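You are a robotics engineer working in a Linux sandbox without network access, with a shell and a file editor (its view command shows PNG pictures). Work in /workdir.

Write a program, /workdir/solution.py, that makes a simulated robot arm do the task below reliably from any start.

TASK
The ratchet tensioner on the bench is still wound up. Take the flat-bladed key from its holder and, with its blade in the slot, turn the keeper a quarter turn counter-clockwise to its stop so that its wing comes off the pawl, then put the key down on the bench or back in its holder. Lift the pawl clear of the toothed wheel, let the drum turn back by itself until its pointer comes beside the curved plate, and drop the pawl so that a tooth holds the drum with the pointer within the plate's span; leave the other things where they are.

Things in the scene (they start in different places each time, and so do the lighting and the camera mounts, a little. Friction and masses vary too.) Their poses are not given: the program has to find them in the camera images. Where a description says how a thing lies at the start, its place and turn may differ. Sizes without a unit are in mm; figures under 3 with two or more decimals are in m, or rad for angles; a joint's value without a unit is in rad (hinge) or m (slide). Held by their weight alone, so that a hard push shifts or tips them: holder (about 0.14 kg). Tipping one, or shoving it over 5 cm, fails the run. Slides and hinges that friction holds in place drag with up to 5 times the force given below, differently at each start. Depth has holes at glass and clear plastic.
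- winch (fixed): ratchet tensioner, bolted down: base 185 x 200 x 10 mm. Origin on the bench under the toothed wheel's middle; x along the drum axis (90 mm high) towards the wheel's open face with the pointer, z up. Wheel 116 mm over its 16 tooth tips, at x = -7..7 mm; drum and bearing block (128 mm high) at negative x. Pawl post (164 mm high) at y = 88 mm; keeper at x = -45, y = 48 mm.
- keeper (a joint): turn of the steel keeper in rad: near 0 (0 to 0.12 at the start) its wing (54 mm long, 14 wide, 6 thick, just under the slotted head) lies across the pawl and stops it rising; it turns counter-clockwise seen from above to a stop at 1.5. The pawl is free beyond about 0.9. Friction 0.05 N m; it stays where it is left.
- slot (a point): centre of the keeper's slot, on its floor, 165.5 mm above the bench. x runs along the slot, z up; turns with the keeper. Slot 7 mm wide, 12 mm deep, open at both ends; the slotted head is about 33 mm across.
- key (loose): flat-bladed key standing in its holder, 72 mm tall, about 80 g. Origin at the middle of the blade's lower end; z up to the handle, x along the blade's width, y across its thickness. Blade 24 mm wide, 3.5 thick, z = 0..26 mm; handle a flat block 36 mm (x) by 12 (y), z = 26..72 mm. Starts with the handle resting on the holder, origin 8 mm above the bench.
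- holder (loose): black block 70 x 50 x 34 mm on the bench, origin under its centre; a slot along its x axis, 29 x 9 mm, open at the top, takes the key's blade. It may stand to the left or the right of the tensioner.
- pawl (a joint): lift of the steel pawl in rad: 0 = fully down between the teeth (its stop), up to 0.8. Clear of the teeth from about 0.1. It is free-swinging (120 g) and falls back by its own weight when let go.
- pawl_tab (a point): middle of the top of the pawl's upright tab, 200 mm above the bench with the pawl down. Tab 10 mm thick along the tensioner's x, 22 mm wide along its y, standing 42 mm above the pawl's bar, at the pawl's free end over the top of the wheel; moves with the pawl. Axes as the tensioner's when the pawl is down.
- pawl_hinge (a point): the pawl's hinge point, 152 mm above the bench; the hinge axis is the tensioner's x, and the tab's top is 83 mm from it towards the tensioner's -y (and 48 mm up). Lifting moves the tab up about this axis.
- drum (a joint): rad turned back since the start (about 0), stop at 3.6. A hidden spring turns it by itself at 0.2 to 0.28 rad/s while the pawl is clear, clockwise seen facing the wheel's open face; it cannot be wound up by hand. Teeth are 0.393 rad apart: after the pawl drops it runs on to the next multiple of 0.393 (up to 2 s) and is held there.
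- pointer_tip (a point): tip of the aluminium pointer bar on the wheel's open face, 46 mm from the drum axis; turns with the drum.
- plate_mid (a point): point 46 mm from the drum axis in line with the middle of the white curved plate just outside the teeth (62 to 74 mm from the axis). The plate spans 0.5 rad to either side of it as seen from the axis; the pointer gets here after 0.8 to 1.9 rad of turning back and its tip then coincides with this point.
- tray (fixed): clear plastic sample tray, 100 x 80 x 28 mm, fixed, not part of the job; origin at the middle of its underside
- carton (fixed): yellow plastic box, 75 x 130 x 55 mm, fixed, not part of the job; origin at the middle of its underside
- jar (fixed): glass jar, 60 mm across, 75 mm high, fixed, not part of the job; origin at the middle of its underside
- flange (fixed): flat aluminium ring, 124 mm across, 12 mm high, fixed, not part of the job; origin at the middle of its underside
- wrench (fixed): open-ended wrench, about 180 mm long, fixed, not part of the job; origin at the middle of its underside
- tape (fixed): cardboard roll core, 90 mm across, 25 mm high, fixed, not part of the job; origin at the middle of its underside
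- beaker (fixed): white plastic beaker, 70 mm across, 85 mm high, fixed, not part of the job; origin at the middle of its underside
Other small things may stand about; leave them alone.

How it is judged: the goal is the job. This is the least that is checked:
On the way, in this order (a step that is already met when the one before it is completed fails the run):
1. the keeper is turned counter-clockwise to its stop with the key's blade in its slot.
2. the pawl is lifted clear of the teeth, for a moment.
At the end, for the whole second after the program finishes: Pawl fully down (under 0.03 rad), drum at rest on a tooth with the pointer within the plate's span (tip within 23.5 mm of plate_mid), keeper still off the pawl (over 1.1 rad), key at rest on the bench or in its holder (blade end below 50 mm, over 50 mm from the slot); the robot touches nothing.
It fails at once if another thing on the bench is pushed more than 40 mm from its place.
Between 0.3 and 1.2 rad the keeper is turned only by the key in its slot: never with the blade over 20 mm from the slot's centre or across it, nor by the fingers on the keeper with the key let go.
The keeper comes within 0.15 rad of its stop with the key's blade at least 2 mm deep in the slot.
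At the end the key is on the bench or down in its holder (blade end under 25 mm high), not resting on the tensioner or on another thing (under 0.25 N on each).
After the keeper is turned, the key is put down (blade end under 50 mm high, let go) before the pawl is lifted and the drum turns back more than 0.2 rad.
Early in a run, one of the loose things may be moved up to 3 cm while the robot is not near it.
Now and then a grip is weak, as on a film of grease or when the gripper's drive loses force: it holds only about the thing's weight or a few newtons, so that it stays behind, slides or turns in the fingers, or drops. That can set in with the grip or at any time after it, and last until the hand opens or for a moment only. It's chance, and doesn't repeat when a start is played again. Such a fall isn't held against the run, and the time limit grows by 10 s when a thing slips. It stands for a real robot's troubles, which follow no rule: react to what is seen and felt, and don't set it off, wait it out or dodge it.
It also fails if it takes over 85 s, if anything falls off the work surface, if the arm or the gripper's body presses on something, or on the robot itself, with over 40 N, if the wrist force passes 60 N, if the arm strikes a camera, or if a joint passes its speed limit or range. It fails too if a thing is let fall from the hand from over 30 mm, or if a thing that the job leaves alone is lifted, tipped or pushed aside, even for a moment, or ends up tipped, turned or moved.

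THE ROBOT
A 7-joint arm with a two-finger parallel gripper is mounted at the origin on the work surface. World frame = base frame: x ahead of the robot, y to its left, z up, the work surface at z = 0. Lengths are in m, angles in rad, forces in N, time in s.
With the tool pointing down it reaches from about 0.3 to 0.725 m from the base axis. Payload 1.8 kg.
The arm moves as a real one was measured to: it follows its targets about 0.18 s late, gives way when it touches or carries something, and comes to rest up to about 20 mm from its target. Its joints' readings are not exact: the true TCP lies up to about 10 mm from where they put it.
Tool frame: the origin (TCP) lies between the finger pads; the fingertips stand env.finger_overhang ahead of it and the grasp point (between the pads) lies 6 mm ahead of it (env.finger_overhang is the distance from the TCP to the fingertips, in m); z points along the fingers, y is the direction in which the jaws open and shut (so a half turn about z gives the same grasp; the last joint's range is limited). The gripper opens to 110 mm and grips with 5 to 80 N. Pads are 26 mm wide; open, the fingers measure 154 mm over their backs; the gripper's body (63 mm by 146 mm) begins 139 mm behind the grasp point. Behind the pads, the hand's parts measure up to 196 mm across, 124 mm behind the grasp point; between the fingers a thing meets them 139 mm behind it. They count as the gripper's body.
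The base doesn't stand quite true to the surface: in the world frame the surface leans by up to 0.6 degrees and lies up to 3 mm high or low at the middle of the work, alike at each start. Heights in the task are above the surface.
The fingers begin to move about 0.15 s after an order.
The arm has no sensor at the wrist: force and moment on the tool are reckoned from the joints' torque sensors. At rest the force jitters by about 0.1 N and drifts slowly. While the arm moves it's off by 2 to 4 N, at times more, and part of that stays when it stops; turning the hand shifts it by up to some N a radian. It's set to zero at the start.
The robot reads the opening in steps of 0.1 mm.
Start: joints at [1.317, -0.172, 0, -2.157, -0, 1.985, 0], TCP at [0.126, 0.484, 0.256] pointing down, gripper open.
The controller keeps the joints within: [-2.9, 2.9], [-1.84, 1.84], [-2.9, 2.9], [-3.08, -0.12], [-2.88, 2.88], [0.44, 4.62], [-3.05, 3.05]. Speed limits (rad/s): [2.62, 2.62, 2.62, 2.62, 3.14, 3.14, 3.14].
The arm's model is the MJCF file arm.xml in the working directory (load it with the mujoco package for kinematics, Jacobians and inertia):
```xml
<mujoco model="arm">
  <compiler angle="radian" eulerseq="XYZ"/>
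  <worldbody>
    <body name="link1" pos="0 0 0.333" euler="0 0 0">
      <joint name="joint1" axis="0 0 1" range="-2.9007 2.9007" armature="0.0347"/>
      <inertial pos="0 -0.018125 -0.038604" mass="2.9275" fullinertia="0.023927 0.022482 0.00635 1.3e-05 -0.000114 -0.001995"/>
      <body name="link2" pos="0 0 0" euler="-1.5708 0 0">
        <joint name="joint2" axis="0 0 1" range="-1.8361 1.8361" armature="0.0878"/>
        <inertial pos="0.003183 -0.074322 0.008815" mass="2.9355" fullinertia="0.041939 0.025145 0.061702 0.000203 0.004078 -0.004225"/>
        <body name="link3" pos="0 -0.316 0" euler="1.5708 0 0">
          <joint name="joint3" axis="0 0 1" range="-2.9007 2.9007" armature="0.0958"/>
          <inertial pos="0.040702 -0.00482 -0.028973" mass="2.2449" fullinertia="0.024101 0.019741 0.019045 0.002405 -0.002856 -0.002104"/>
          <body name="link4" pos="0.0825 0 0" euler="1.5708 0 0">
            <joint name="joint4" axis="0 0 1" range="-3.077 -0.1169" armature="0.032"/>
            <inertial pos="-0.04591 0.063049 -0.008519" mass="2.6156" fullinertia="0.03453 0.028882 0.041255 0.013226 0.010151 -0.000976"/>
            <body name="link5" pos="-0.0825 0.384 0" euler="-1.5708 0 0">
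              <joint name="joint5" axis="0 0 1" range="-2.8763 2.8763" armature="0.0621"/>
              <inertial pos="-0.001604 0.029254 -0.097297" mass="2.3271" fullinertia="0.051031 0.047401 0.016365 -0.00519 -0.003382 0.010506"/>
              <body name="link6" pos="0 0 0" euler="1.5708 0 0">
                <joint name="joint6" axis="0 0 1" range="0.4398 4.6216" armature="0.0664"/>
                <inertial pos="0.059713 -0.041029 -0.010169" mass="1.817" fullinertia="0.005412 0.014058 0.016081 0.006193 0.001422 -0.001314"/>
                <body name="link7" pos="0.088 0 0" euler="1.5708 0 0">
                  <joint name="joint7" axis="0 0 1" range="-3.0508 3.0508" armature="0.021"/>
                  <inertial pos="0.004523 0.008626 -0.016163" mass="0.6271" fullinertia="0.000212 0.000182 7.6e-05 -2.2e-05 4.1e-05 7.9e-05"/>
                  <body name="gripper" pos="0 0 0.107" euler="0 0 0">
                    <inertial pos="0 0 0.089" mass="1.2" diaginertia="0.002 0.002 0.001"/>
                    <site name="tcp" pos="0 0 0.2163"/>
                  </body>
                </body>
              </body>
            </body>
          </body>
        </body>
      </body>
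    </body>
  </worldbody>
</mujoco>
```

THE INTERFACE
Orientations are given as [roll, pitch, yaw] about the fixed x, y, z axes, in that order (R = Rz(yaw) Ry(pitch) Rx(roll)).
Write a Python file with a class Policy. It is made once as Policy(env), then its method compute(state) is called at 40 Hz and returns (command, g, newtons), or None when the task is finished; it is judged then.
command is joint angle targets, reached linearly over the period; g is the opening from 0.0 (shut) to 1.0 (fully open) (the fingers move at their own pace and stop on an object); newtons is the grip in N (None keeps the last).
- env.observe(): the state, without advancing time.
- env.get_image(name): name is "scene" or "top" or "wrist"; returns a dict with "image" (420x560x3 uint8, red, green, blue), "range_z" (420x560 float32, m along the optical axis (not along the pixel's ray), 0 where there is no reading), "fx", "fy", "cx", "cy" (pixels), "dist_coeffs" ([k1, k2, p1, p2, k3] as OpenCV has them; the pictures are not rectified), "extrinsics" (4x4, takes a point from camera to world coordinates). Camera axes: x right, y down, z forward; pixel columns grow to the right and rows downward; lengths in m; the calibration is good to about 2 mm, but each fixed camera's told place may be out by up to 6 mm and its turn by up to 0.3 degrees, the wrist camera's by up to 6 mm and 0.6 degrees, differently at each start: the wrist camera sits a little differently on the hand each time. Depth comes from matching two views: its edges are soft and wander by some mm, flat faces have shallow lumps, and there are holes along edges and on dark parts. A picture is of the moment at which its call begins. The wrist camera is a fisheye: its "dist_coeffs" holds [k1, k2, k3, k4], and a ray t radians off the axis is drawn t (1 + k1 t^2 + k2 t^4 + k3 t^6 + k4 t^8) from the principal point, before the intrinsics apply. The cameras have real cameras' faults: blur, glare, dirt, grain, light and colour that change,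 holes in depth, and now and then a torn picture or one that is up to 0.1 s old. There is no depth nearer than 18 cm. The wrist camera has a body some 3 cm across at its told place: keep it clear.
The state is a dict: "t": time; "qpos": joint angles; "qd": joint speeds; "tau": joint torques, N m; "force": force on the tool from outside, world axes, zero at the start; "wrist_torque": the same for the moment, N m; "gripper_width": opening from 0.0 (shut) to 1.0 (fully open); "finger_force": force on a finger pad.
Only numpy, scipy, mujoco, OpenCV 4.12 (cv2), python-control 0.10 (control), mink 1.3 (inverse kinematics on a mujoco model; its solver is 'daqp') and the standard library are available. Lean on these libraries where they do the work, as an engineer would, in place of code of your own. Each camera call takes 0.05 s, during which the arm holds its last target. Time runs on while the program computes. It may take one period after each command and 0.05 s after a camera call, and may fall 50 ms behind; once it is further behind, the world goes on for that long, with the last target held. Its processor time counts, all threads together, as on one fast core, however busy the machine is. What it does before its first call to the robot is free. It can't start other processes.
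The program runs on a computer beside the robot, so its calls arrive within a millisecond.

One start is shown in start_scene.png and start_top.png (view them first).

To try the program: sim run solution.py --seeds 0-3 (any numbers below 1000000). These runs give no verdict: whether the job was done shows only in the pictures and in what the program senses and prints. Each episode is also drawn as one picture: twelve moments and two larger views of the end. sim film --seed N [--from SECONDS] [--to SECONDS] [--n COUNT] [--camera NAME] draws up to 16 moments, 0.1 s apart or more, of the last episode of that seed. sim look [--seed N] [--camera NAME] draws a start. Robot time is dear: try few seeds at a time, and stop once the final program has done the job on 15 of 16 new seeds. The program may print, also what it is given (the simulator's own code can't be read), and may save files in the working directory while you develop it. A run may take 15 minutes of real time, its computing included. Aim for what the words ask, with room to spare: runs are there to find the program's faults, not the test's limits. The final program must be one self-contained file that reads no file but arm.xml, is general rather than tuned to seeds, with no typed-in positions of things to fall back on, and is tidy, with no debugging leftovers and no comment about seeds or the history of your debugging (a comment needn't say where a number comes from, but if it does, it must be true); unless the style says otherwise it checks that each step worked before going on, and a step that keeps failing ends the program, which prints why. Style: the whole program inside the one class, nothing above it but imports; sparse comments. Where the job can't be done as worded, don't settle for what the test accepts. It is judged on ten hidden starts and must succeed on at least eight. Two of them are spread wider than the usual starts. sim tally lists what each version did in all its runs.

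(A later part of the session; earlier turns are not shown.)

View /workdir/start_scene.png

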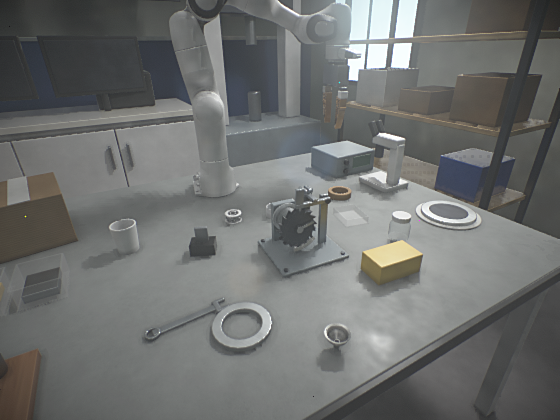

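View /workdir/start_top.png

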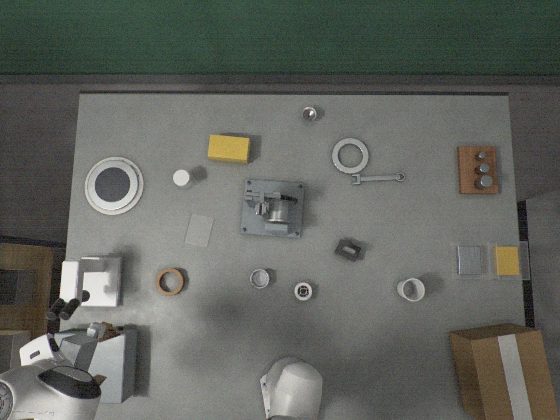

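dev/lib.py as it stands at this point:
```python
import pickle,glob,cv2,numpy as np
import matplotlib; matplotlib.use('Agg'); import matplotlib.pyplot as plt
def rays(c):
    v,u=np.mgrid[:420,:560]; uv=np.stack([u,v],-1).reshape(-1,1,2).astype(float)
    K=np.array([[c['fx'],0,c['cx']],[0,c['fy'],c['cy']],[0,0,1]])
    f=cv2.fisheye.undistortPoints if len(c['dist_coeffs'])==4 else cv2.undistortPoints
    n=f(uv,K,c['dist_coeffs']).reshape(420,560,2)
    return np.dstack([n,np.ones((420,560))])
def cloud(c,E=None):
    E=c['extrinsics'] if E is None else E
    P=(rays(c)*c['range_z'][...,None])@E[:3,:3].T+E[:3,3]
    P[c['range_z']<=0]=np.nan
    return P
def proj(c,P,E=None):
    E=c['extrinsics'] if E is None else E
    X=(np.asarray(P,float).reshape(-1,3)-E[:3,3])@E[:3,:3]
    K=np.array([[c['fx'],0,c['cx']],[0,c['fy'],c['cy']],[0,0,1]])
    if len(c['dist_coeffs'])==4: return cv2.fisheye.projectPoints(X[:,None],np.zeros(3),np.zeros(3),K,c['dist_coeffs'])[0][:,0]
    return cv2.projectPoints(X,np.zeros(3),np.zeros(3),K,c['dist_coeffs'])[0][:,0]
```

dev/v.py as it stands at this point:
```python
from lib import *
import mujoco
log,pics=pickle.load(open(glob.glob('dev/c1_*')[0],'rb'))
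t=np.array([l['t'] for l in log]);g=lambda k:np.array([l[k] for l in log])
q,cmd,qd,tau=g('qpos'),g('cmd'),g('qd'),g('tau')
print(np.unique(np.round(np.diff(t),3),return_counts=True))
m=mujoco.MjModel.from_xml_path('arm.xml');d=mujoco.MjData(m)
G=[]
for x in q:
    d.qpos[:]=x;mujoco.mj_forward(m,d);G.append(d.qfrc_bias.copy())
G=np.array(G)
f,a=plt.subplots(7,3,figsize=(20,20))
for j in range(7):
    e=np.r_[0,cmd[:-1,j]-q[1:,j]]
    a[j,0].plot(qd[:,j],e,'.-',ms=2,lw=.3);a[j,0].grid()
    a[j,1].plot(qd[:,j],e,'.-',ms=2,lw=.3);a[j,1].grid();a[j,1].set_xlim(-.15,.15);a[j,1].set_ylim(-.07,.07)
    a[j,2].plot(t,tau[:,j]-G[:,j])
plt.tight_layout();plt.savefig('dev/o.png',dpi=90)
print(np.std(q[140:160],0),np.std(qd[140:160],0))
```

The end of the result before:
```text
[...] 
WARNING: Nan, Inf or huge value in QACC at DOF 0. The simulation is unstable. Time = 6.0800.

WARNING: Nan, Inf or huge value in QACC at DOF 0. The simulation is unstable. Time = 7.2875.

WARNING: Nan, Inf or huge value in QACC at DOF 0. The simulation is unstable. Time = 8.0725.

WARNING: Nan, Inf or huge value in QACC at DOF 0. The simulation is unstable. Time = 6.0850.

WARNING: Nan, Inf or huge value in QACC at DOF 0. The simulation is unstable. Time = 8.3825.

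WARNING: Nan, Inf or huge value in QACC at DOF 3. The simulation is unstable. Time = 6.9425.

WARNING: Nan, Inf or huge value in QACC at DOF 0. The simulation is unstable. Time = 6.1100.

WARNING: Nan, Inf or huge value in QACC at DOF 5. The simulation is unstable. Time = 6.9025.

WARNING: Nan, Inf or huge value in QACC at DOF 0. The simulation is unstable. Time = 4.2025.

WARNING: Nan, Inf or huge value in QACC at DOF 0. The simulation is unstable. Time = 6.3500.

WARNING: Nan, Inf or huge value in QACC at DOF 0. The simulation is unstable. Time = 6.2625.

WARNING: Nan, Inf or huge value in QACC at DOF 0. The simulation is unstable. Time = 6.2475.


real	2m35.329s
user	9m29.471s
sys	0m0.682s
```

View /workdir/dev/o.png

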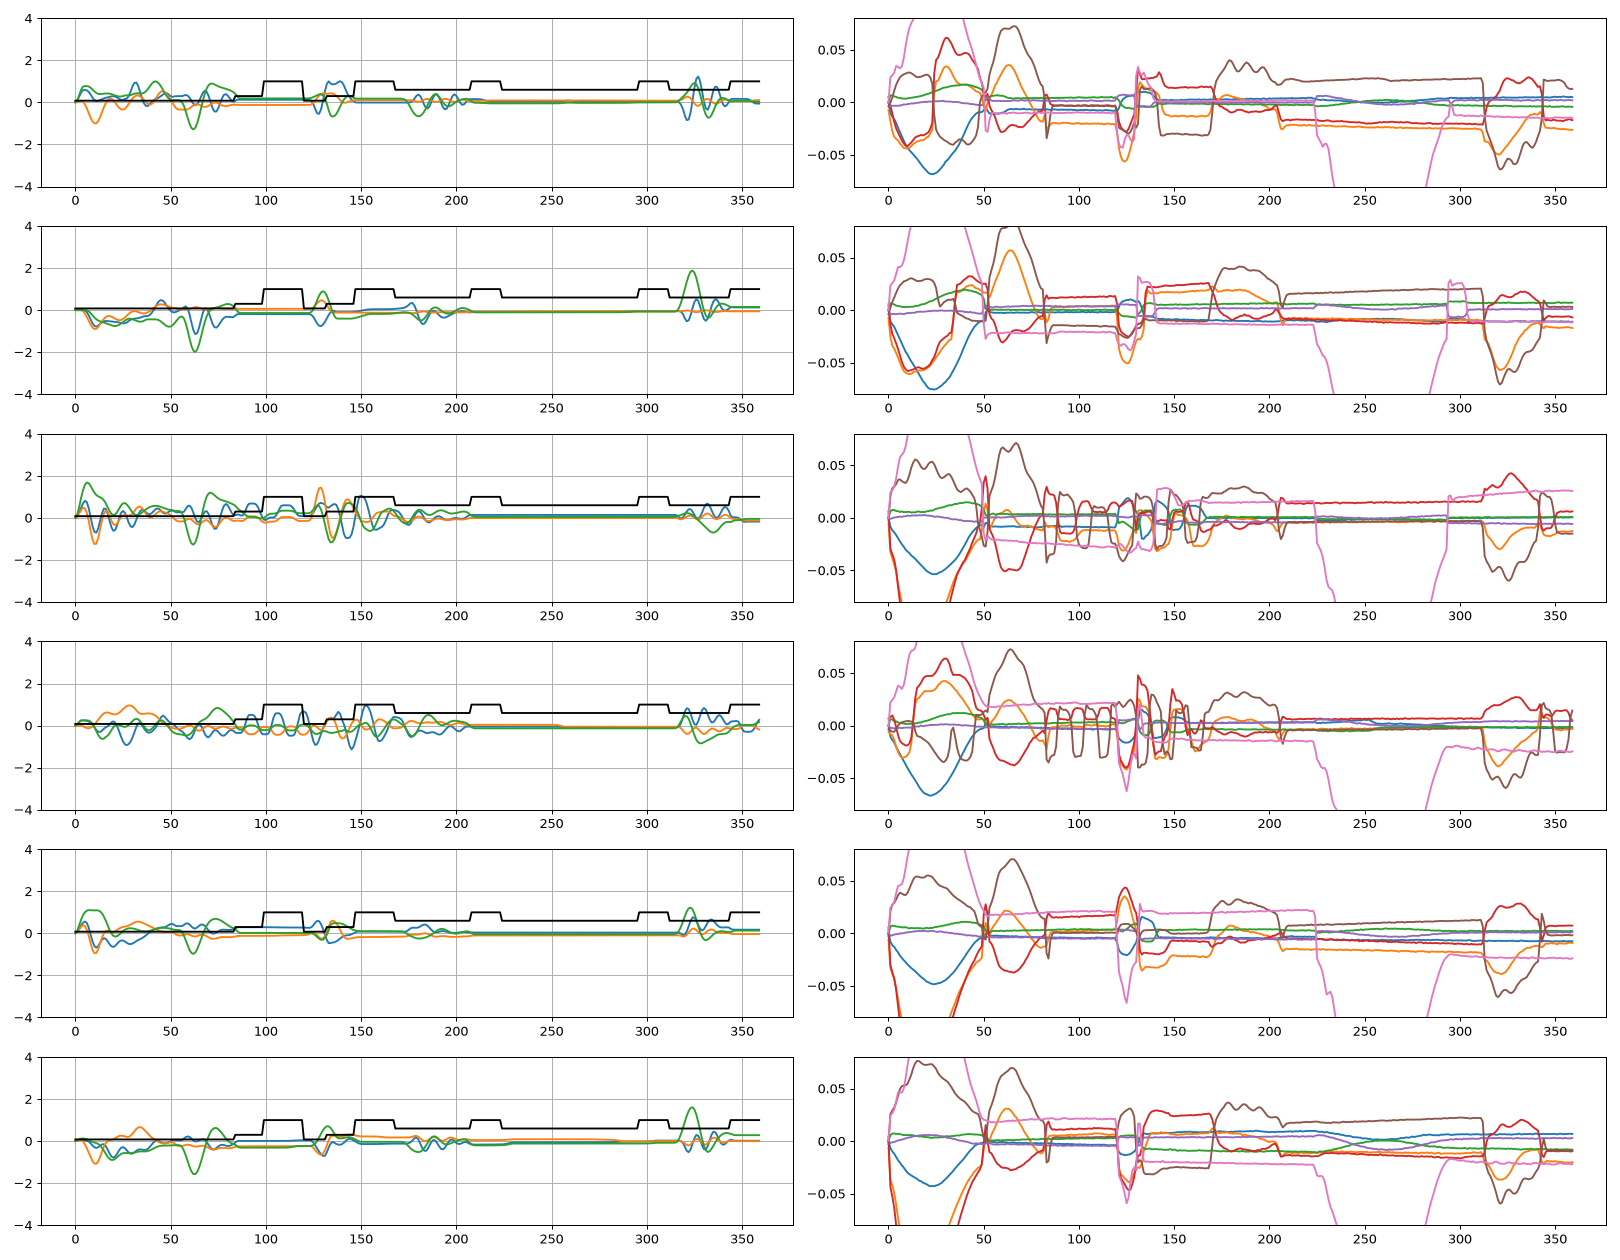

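```bash
cd /workdir; rm -f MUJOCO_LOG.TXT; cat > dev/v.py <<'E'
from lib import *
log,pics=pickle.load(open(glob.glob('dev/c1_*')[0],'rb'))
W=[p for p in pics if p['name']=='wrist']
f,a=plt.subplots(2,3,figsize=(21,14));a=a.ravel()
for i,k in enumerate((2,5,6)):
    c=W[k];P=cloud(c).reshape(-1,3);P=P[np.isfinite(P[:,0])]
    near=(np.hypot(P[:,0]-.44,P[:,1]-.06)<.25)&(abs(P[:,2])<.012)
    B=P[near];w=np.ones(len(B),bool)
    for it in range(10):
        pl=np.linalg.lstsq(np.c_[B[w,:2],np.ones(w.sum())],B[w,2],rcond=None)[0];r=B[:,2]-B[:,:2]@pl[:2]-pl[2];w=r<.002
    print(pl,r[w].std())
    n=np.r_[-pl[:2],1];n/=np.linalg.norm(n);x=np.array([1,0,0.]);x-=n*(x@n);x/=np.linalg.norm(x);R=np.c_[x,np.cross(n,x),n]
    P=(P-[.45,.05,pl@[.45,.05,1]])@R
    tab=P[(P[:,2]>.195)&(P[:,2]<.205)&(np.hypot(P[:,0],P[:,1])<.03)];print(tab.mean(0))
    bar=P[(P[:,2]>.155)&(P[:,2]<.1605)&(abs(P[:,0]-tab[:,0].mean())<.012)&(P[:,1]>0)&(P[:,1]<.1)];yaw=-np.arctan(np.polyfit(bar[:,1],bar[:,0],1)[0]);print(yaw);yaw=.075
    Rz=np.array([[np.cos(yaw),-np.sin(yaw),0],[np.sin(yaw),np.cos(yaw),0],[0,0,1]])
    P=(P-[*tab.mean(0)[:2],0])@Rz+[0,.005,0];P*=1e3
    P=P[np.argsort(P[:,2])];P=P[(abs(P[:,0])<130)&(abs(P[:,1])<140)]
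    a[i].scatter(P[:,0],P[:,1],c=P[:,2],s=5,cmap='nipy_spectral',vmin=-5,vmax=205);a[i].set_aspect(1);a[i].set_xticks(range(-120,130,20));a[i].set_yticks(range(-120,140,10));a[i].grid(alpha=.3)
    if i==0: Q=P[(P[:,0]<10)&(P[:,0]>-8)];a[3].plot(Q[:,1],Q[:,2],'.',ms=2)
    if i==0: Q=P[(P[:,0]<-12)&(P[:,0]>-65)];a[4].plot(Q[:,1],Q[:,2],'.',ms=2)
    if i==1: a[5].scatter(P[:,0],P[:,2],c=P[:,1],s=2,cmap='turbo')
for x in a[3:]: x.set_yticks(range(0,210,10));x.set_xticks(range(-120,130,20));x.grid();x.set_aspect(1)
plt.tight_layout();plt.savefig('dev/o.png',dpi=95)
E
python dev/v.py
```

View /workdir/dev/o.png

```text
[0.00333199 0.00010577 0.00357024] 0.000921636637432018
[0.0114179  0.00111303 0.19949309]
0.05549323524523265
[-0.00349999 -0.01062607  0.00677208] 0.0009126243436898212
[ 0.01545987 -0.00411676  0.19888223]
0.058248274617322016
[ 0.01242645 -0.00744609 -0.00029313] 0.000926946552837156
[0.01382243 0.00257055 0.19946259]
0.025837154235667008
```

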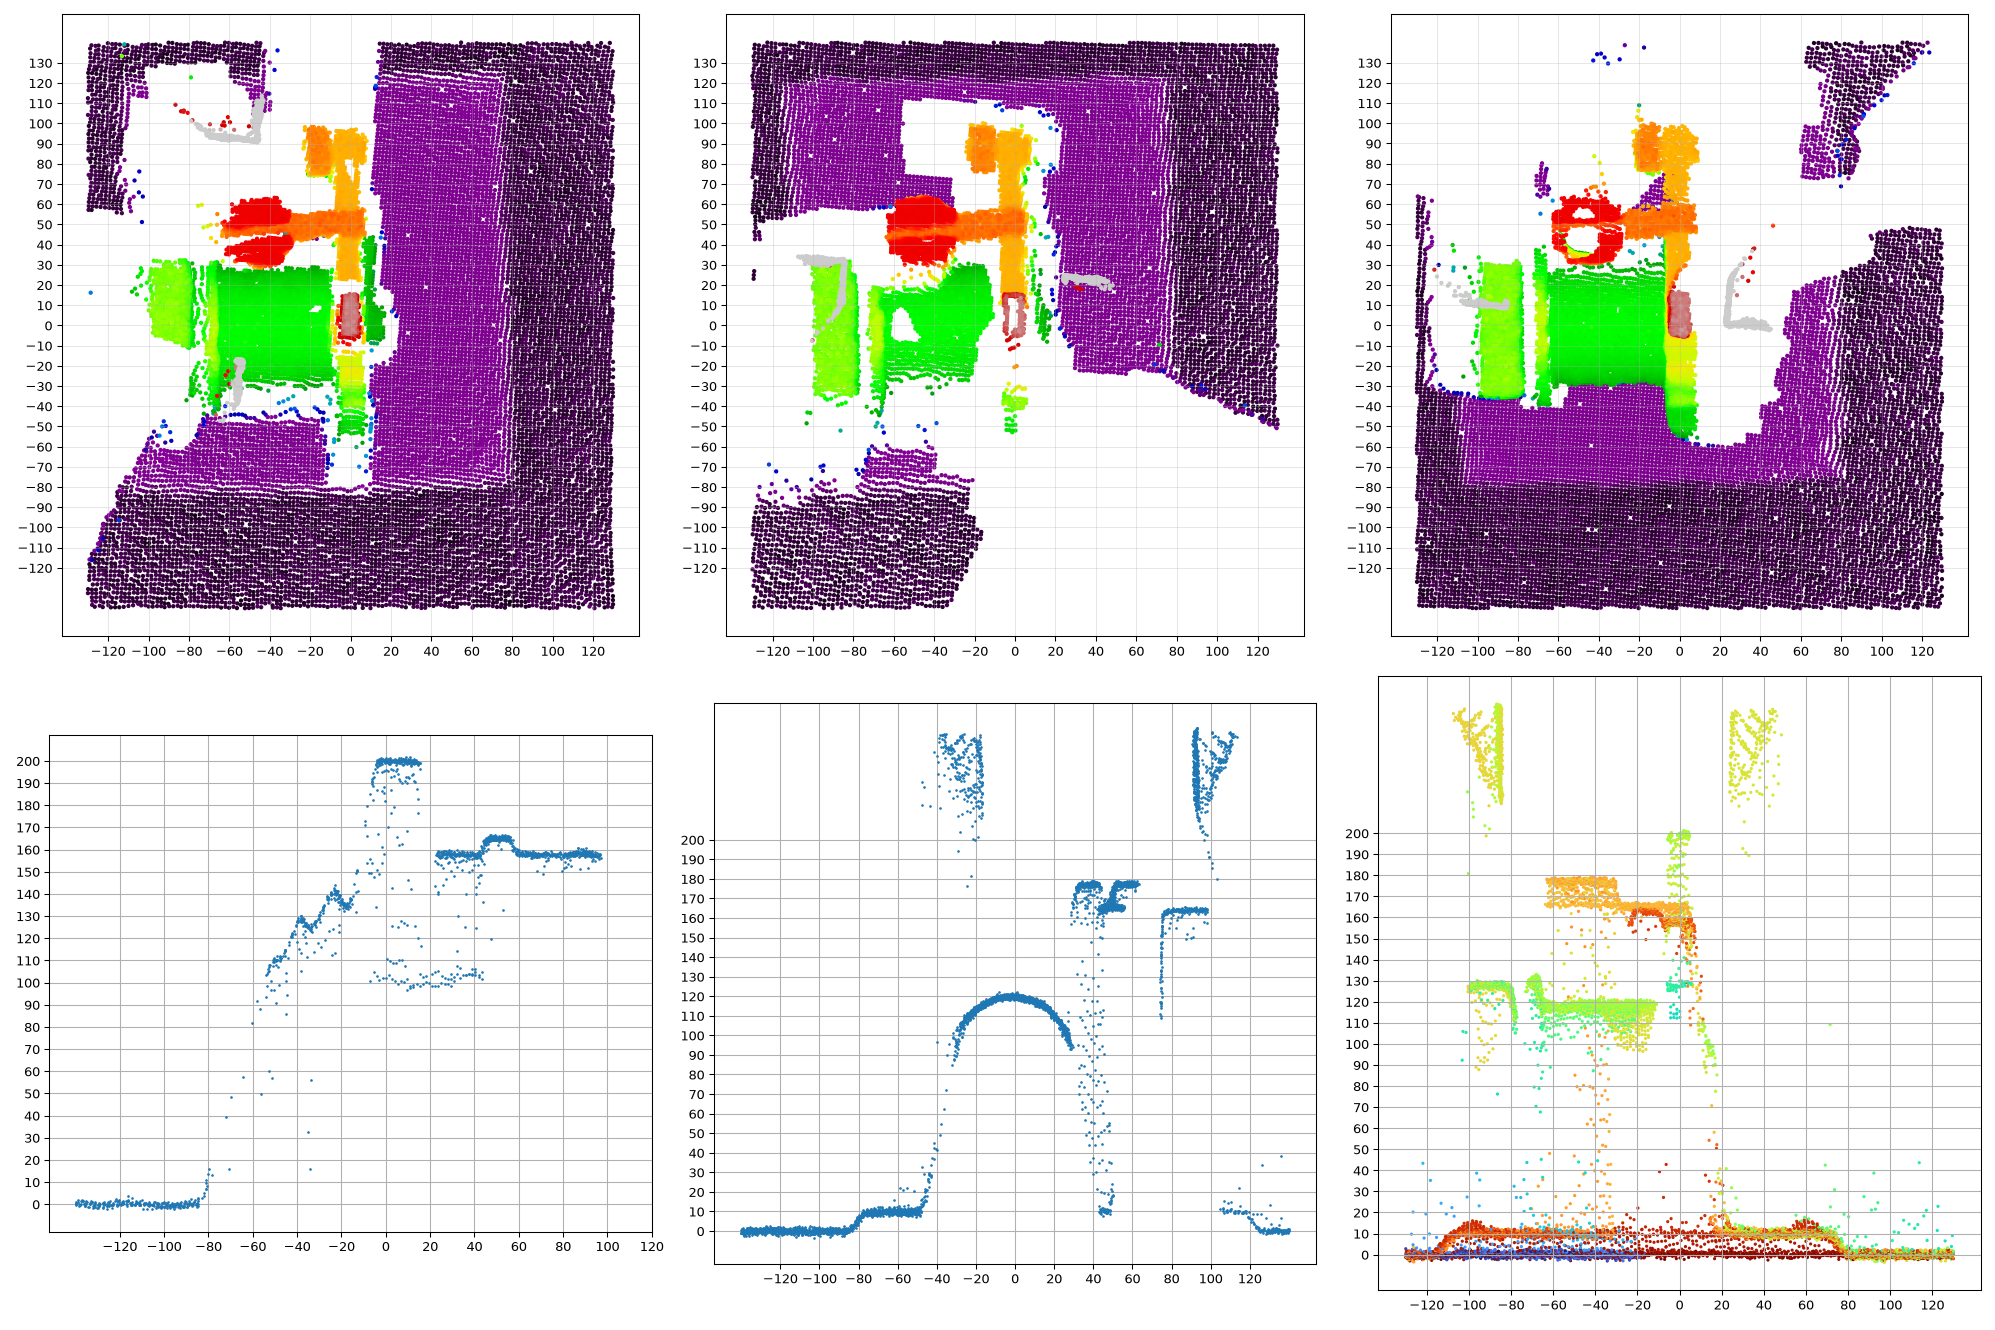

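```bash
cd /workdir; cat > dev/v.py <<'E'
from lib import *
log,pics=pickle.load(open(glob.glob('dev/c1_*')[0],'rb'))
W=[p for p in pics if p['name']=='wrist']
f,a=plt.subplots(3,2,figsize=(21,17));a=a.ravel()
for i,k in enumerate((0,5,4)):
    c=W[k];E=np.linalg.inv(c['T'])@c['extrinsics'];w=c['st']['gripper_width']*.055;print(w)
    im=c['image'];lab=cv2.cvtColor(im,cv2.COLOR_RGB2LAB)
    a[2*i].imshow(im,interpolation='lanczos');a[2*i+1].imshow((im[...,0].astype(float)-im[...,2])/(im.sum(-1)+10.))
    for s in (-1,1):
      for x in (-.013,.013):
        L=np.array([[x,s*w,z] for z in np.arange(.025,-.11,-.01)]);uv=proj(c,L,E)
        for b in a[2*i:2*i+2]: b.plot(*uv.T,'c.',ms=3)
    for b in a[2*i:2*i+2]: b.set_xlim(125,405);b.set_ylim(325,205)
plt.tight_layout();plt.savefig('dev/o.png',dpi=95)
f,a=plt.subplots(2,2,figsize=(18,12))
for k in (2,5,6,11,12):
    c=W[k];E=np.linalg.inv(c['T'])@c['extrinsics'];P=cloud(c,E).reshape(-1,3)*1e3;P=P[(P[:,2]<32)&(abs(P[:,0])<25)&(abs(P[:,1])<100)]
    for j,s in enumerate((-1,1)):
        Q=P[P[:,1]*s>0];a[0,j].plot(Q[:,1],Q[:,2],'.',ms=2);a[1,j].plot(Q[:,0],Q[:,2],'.',ms=2)
for b in a.ravel(): b.set_aspect(1);b.grid()
plt.tight_layout();plt.savefig('dev/o2.png',dpi=80)
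E
python dev/v.py
```

View /workdir/dev/o.png

View /workdir/dev/o2.png

```text
0.054995022624434384
0.054995022624434384
0.0060684162895927605
```

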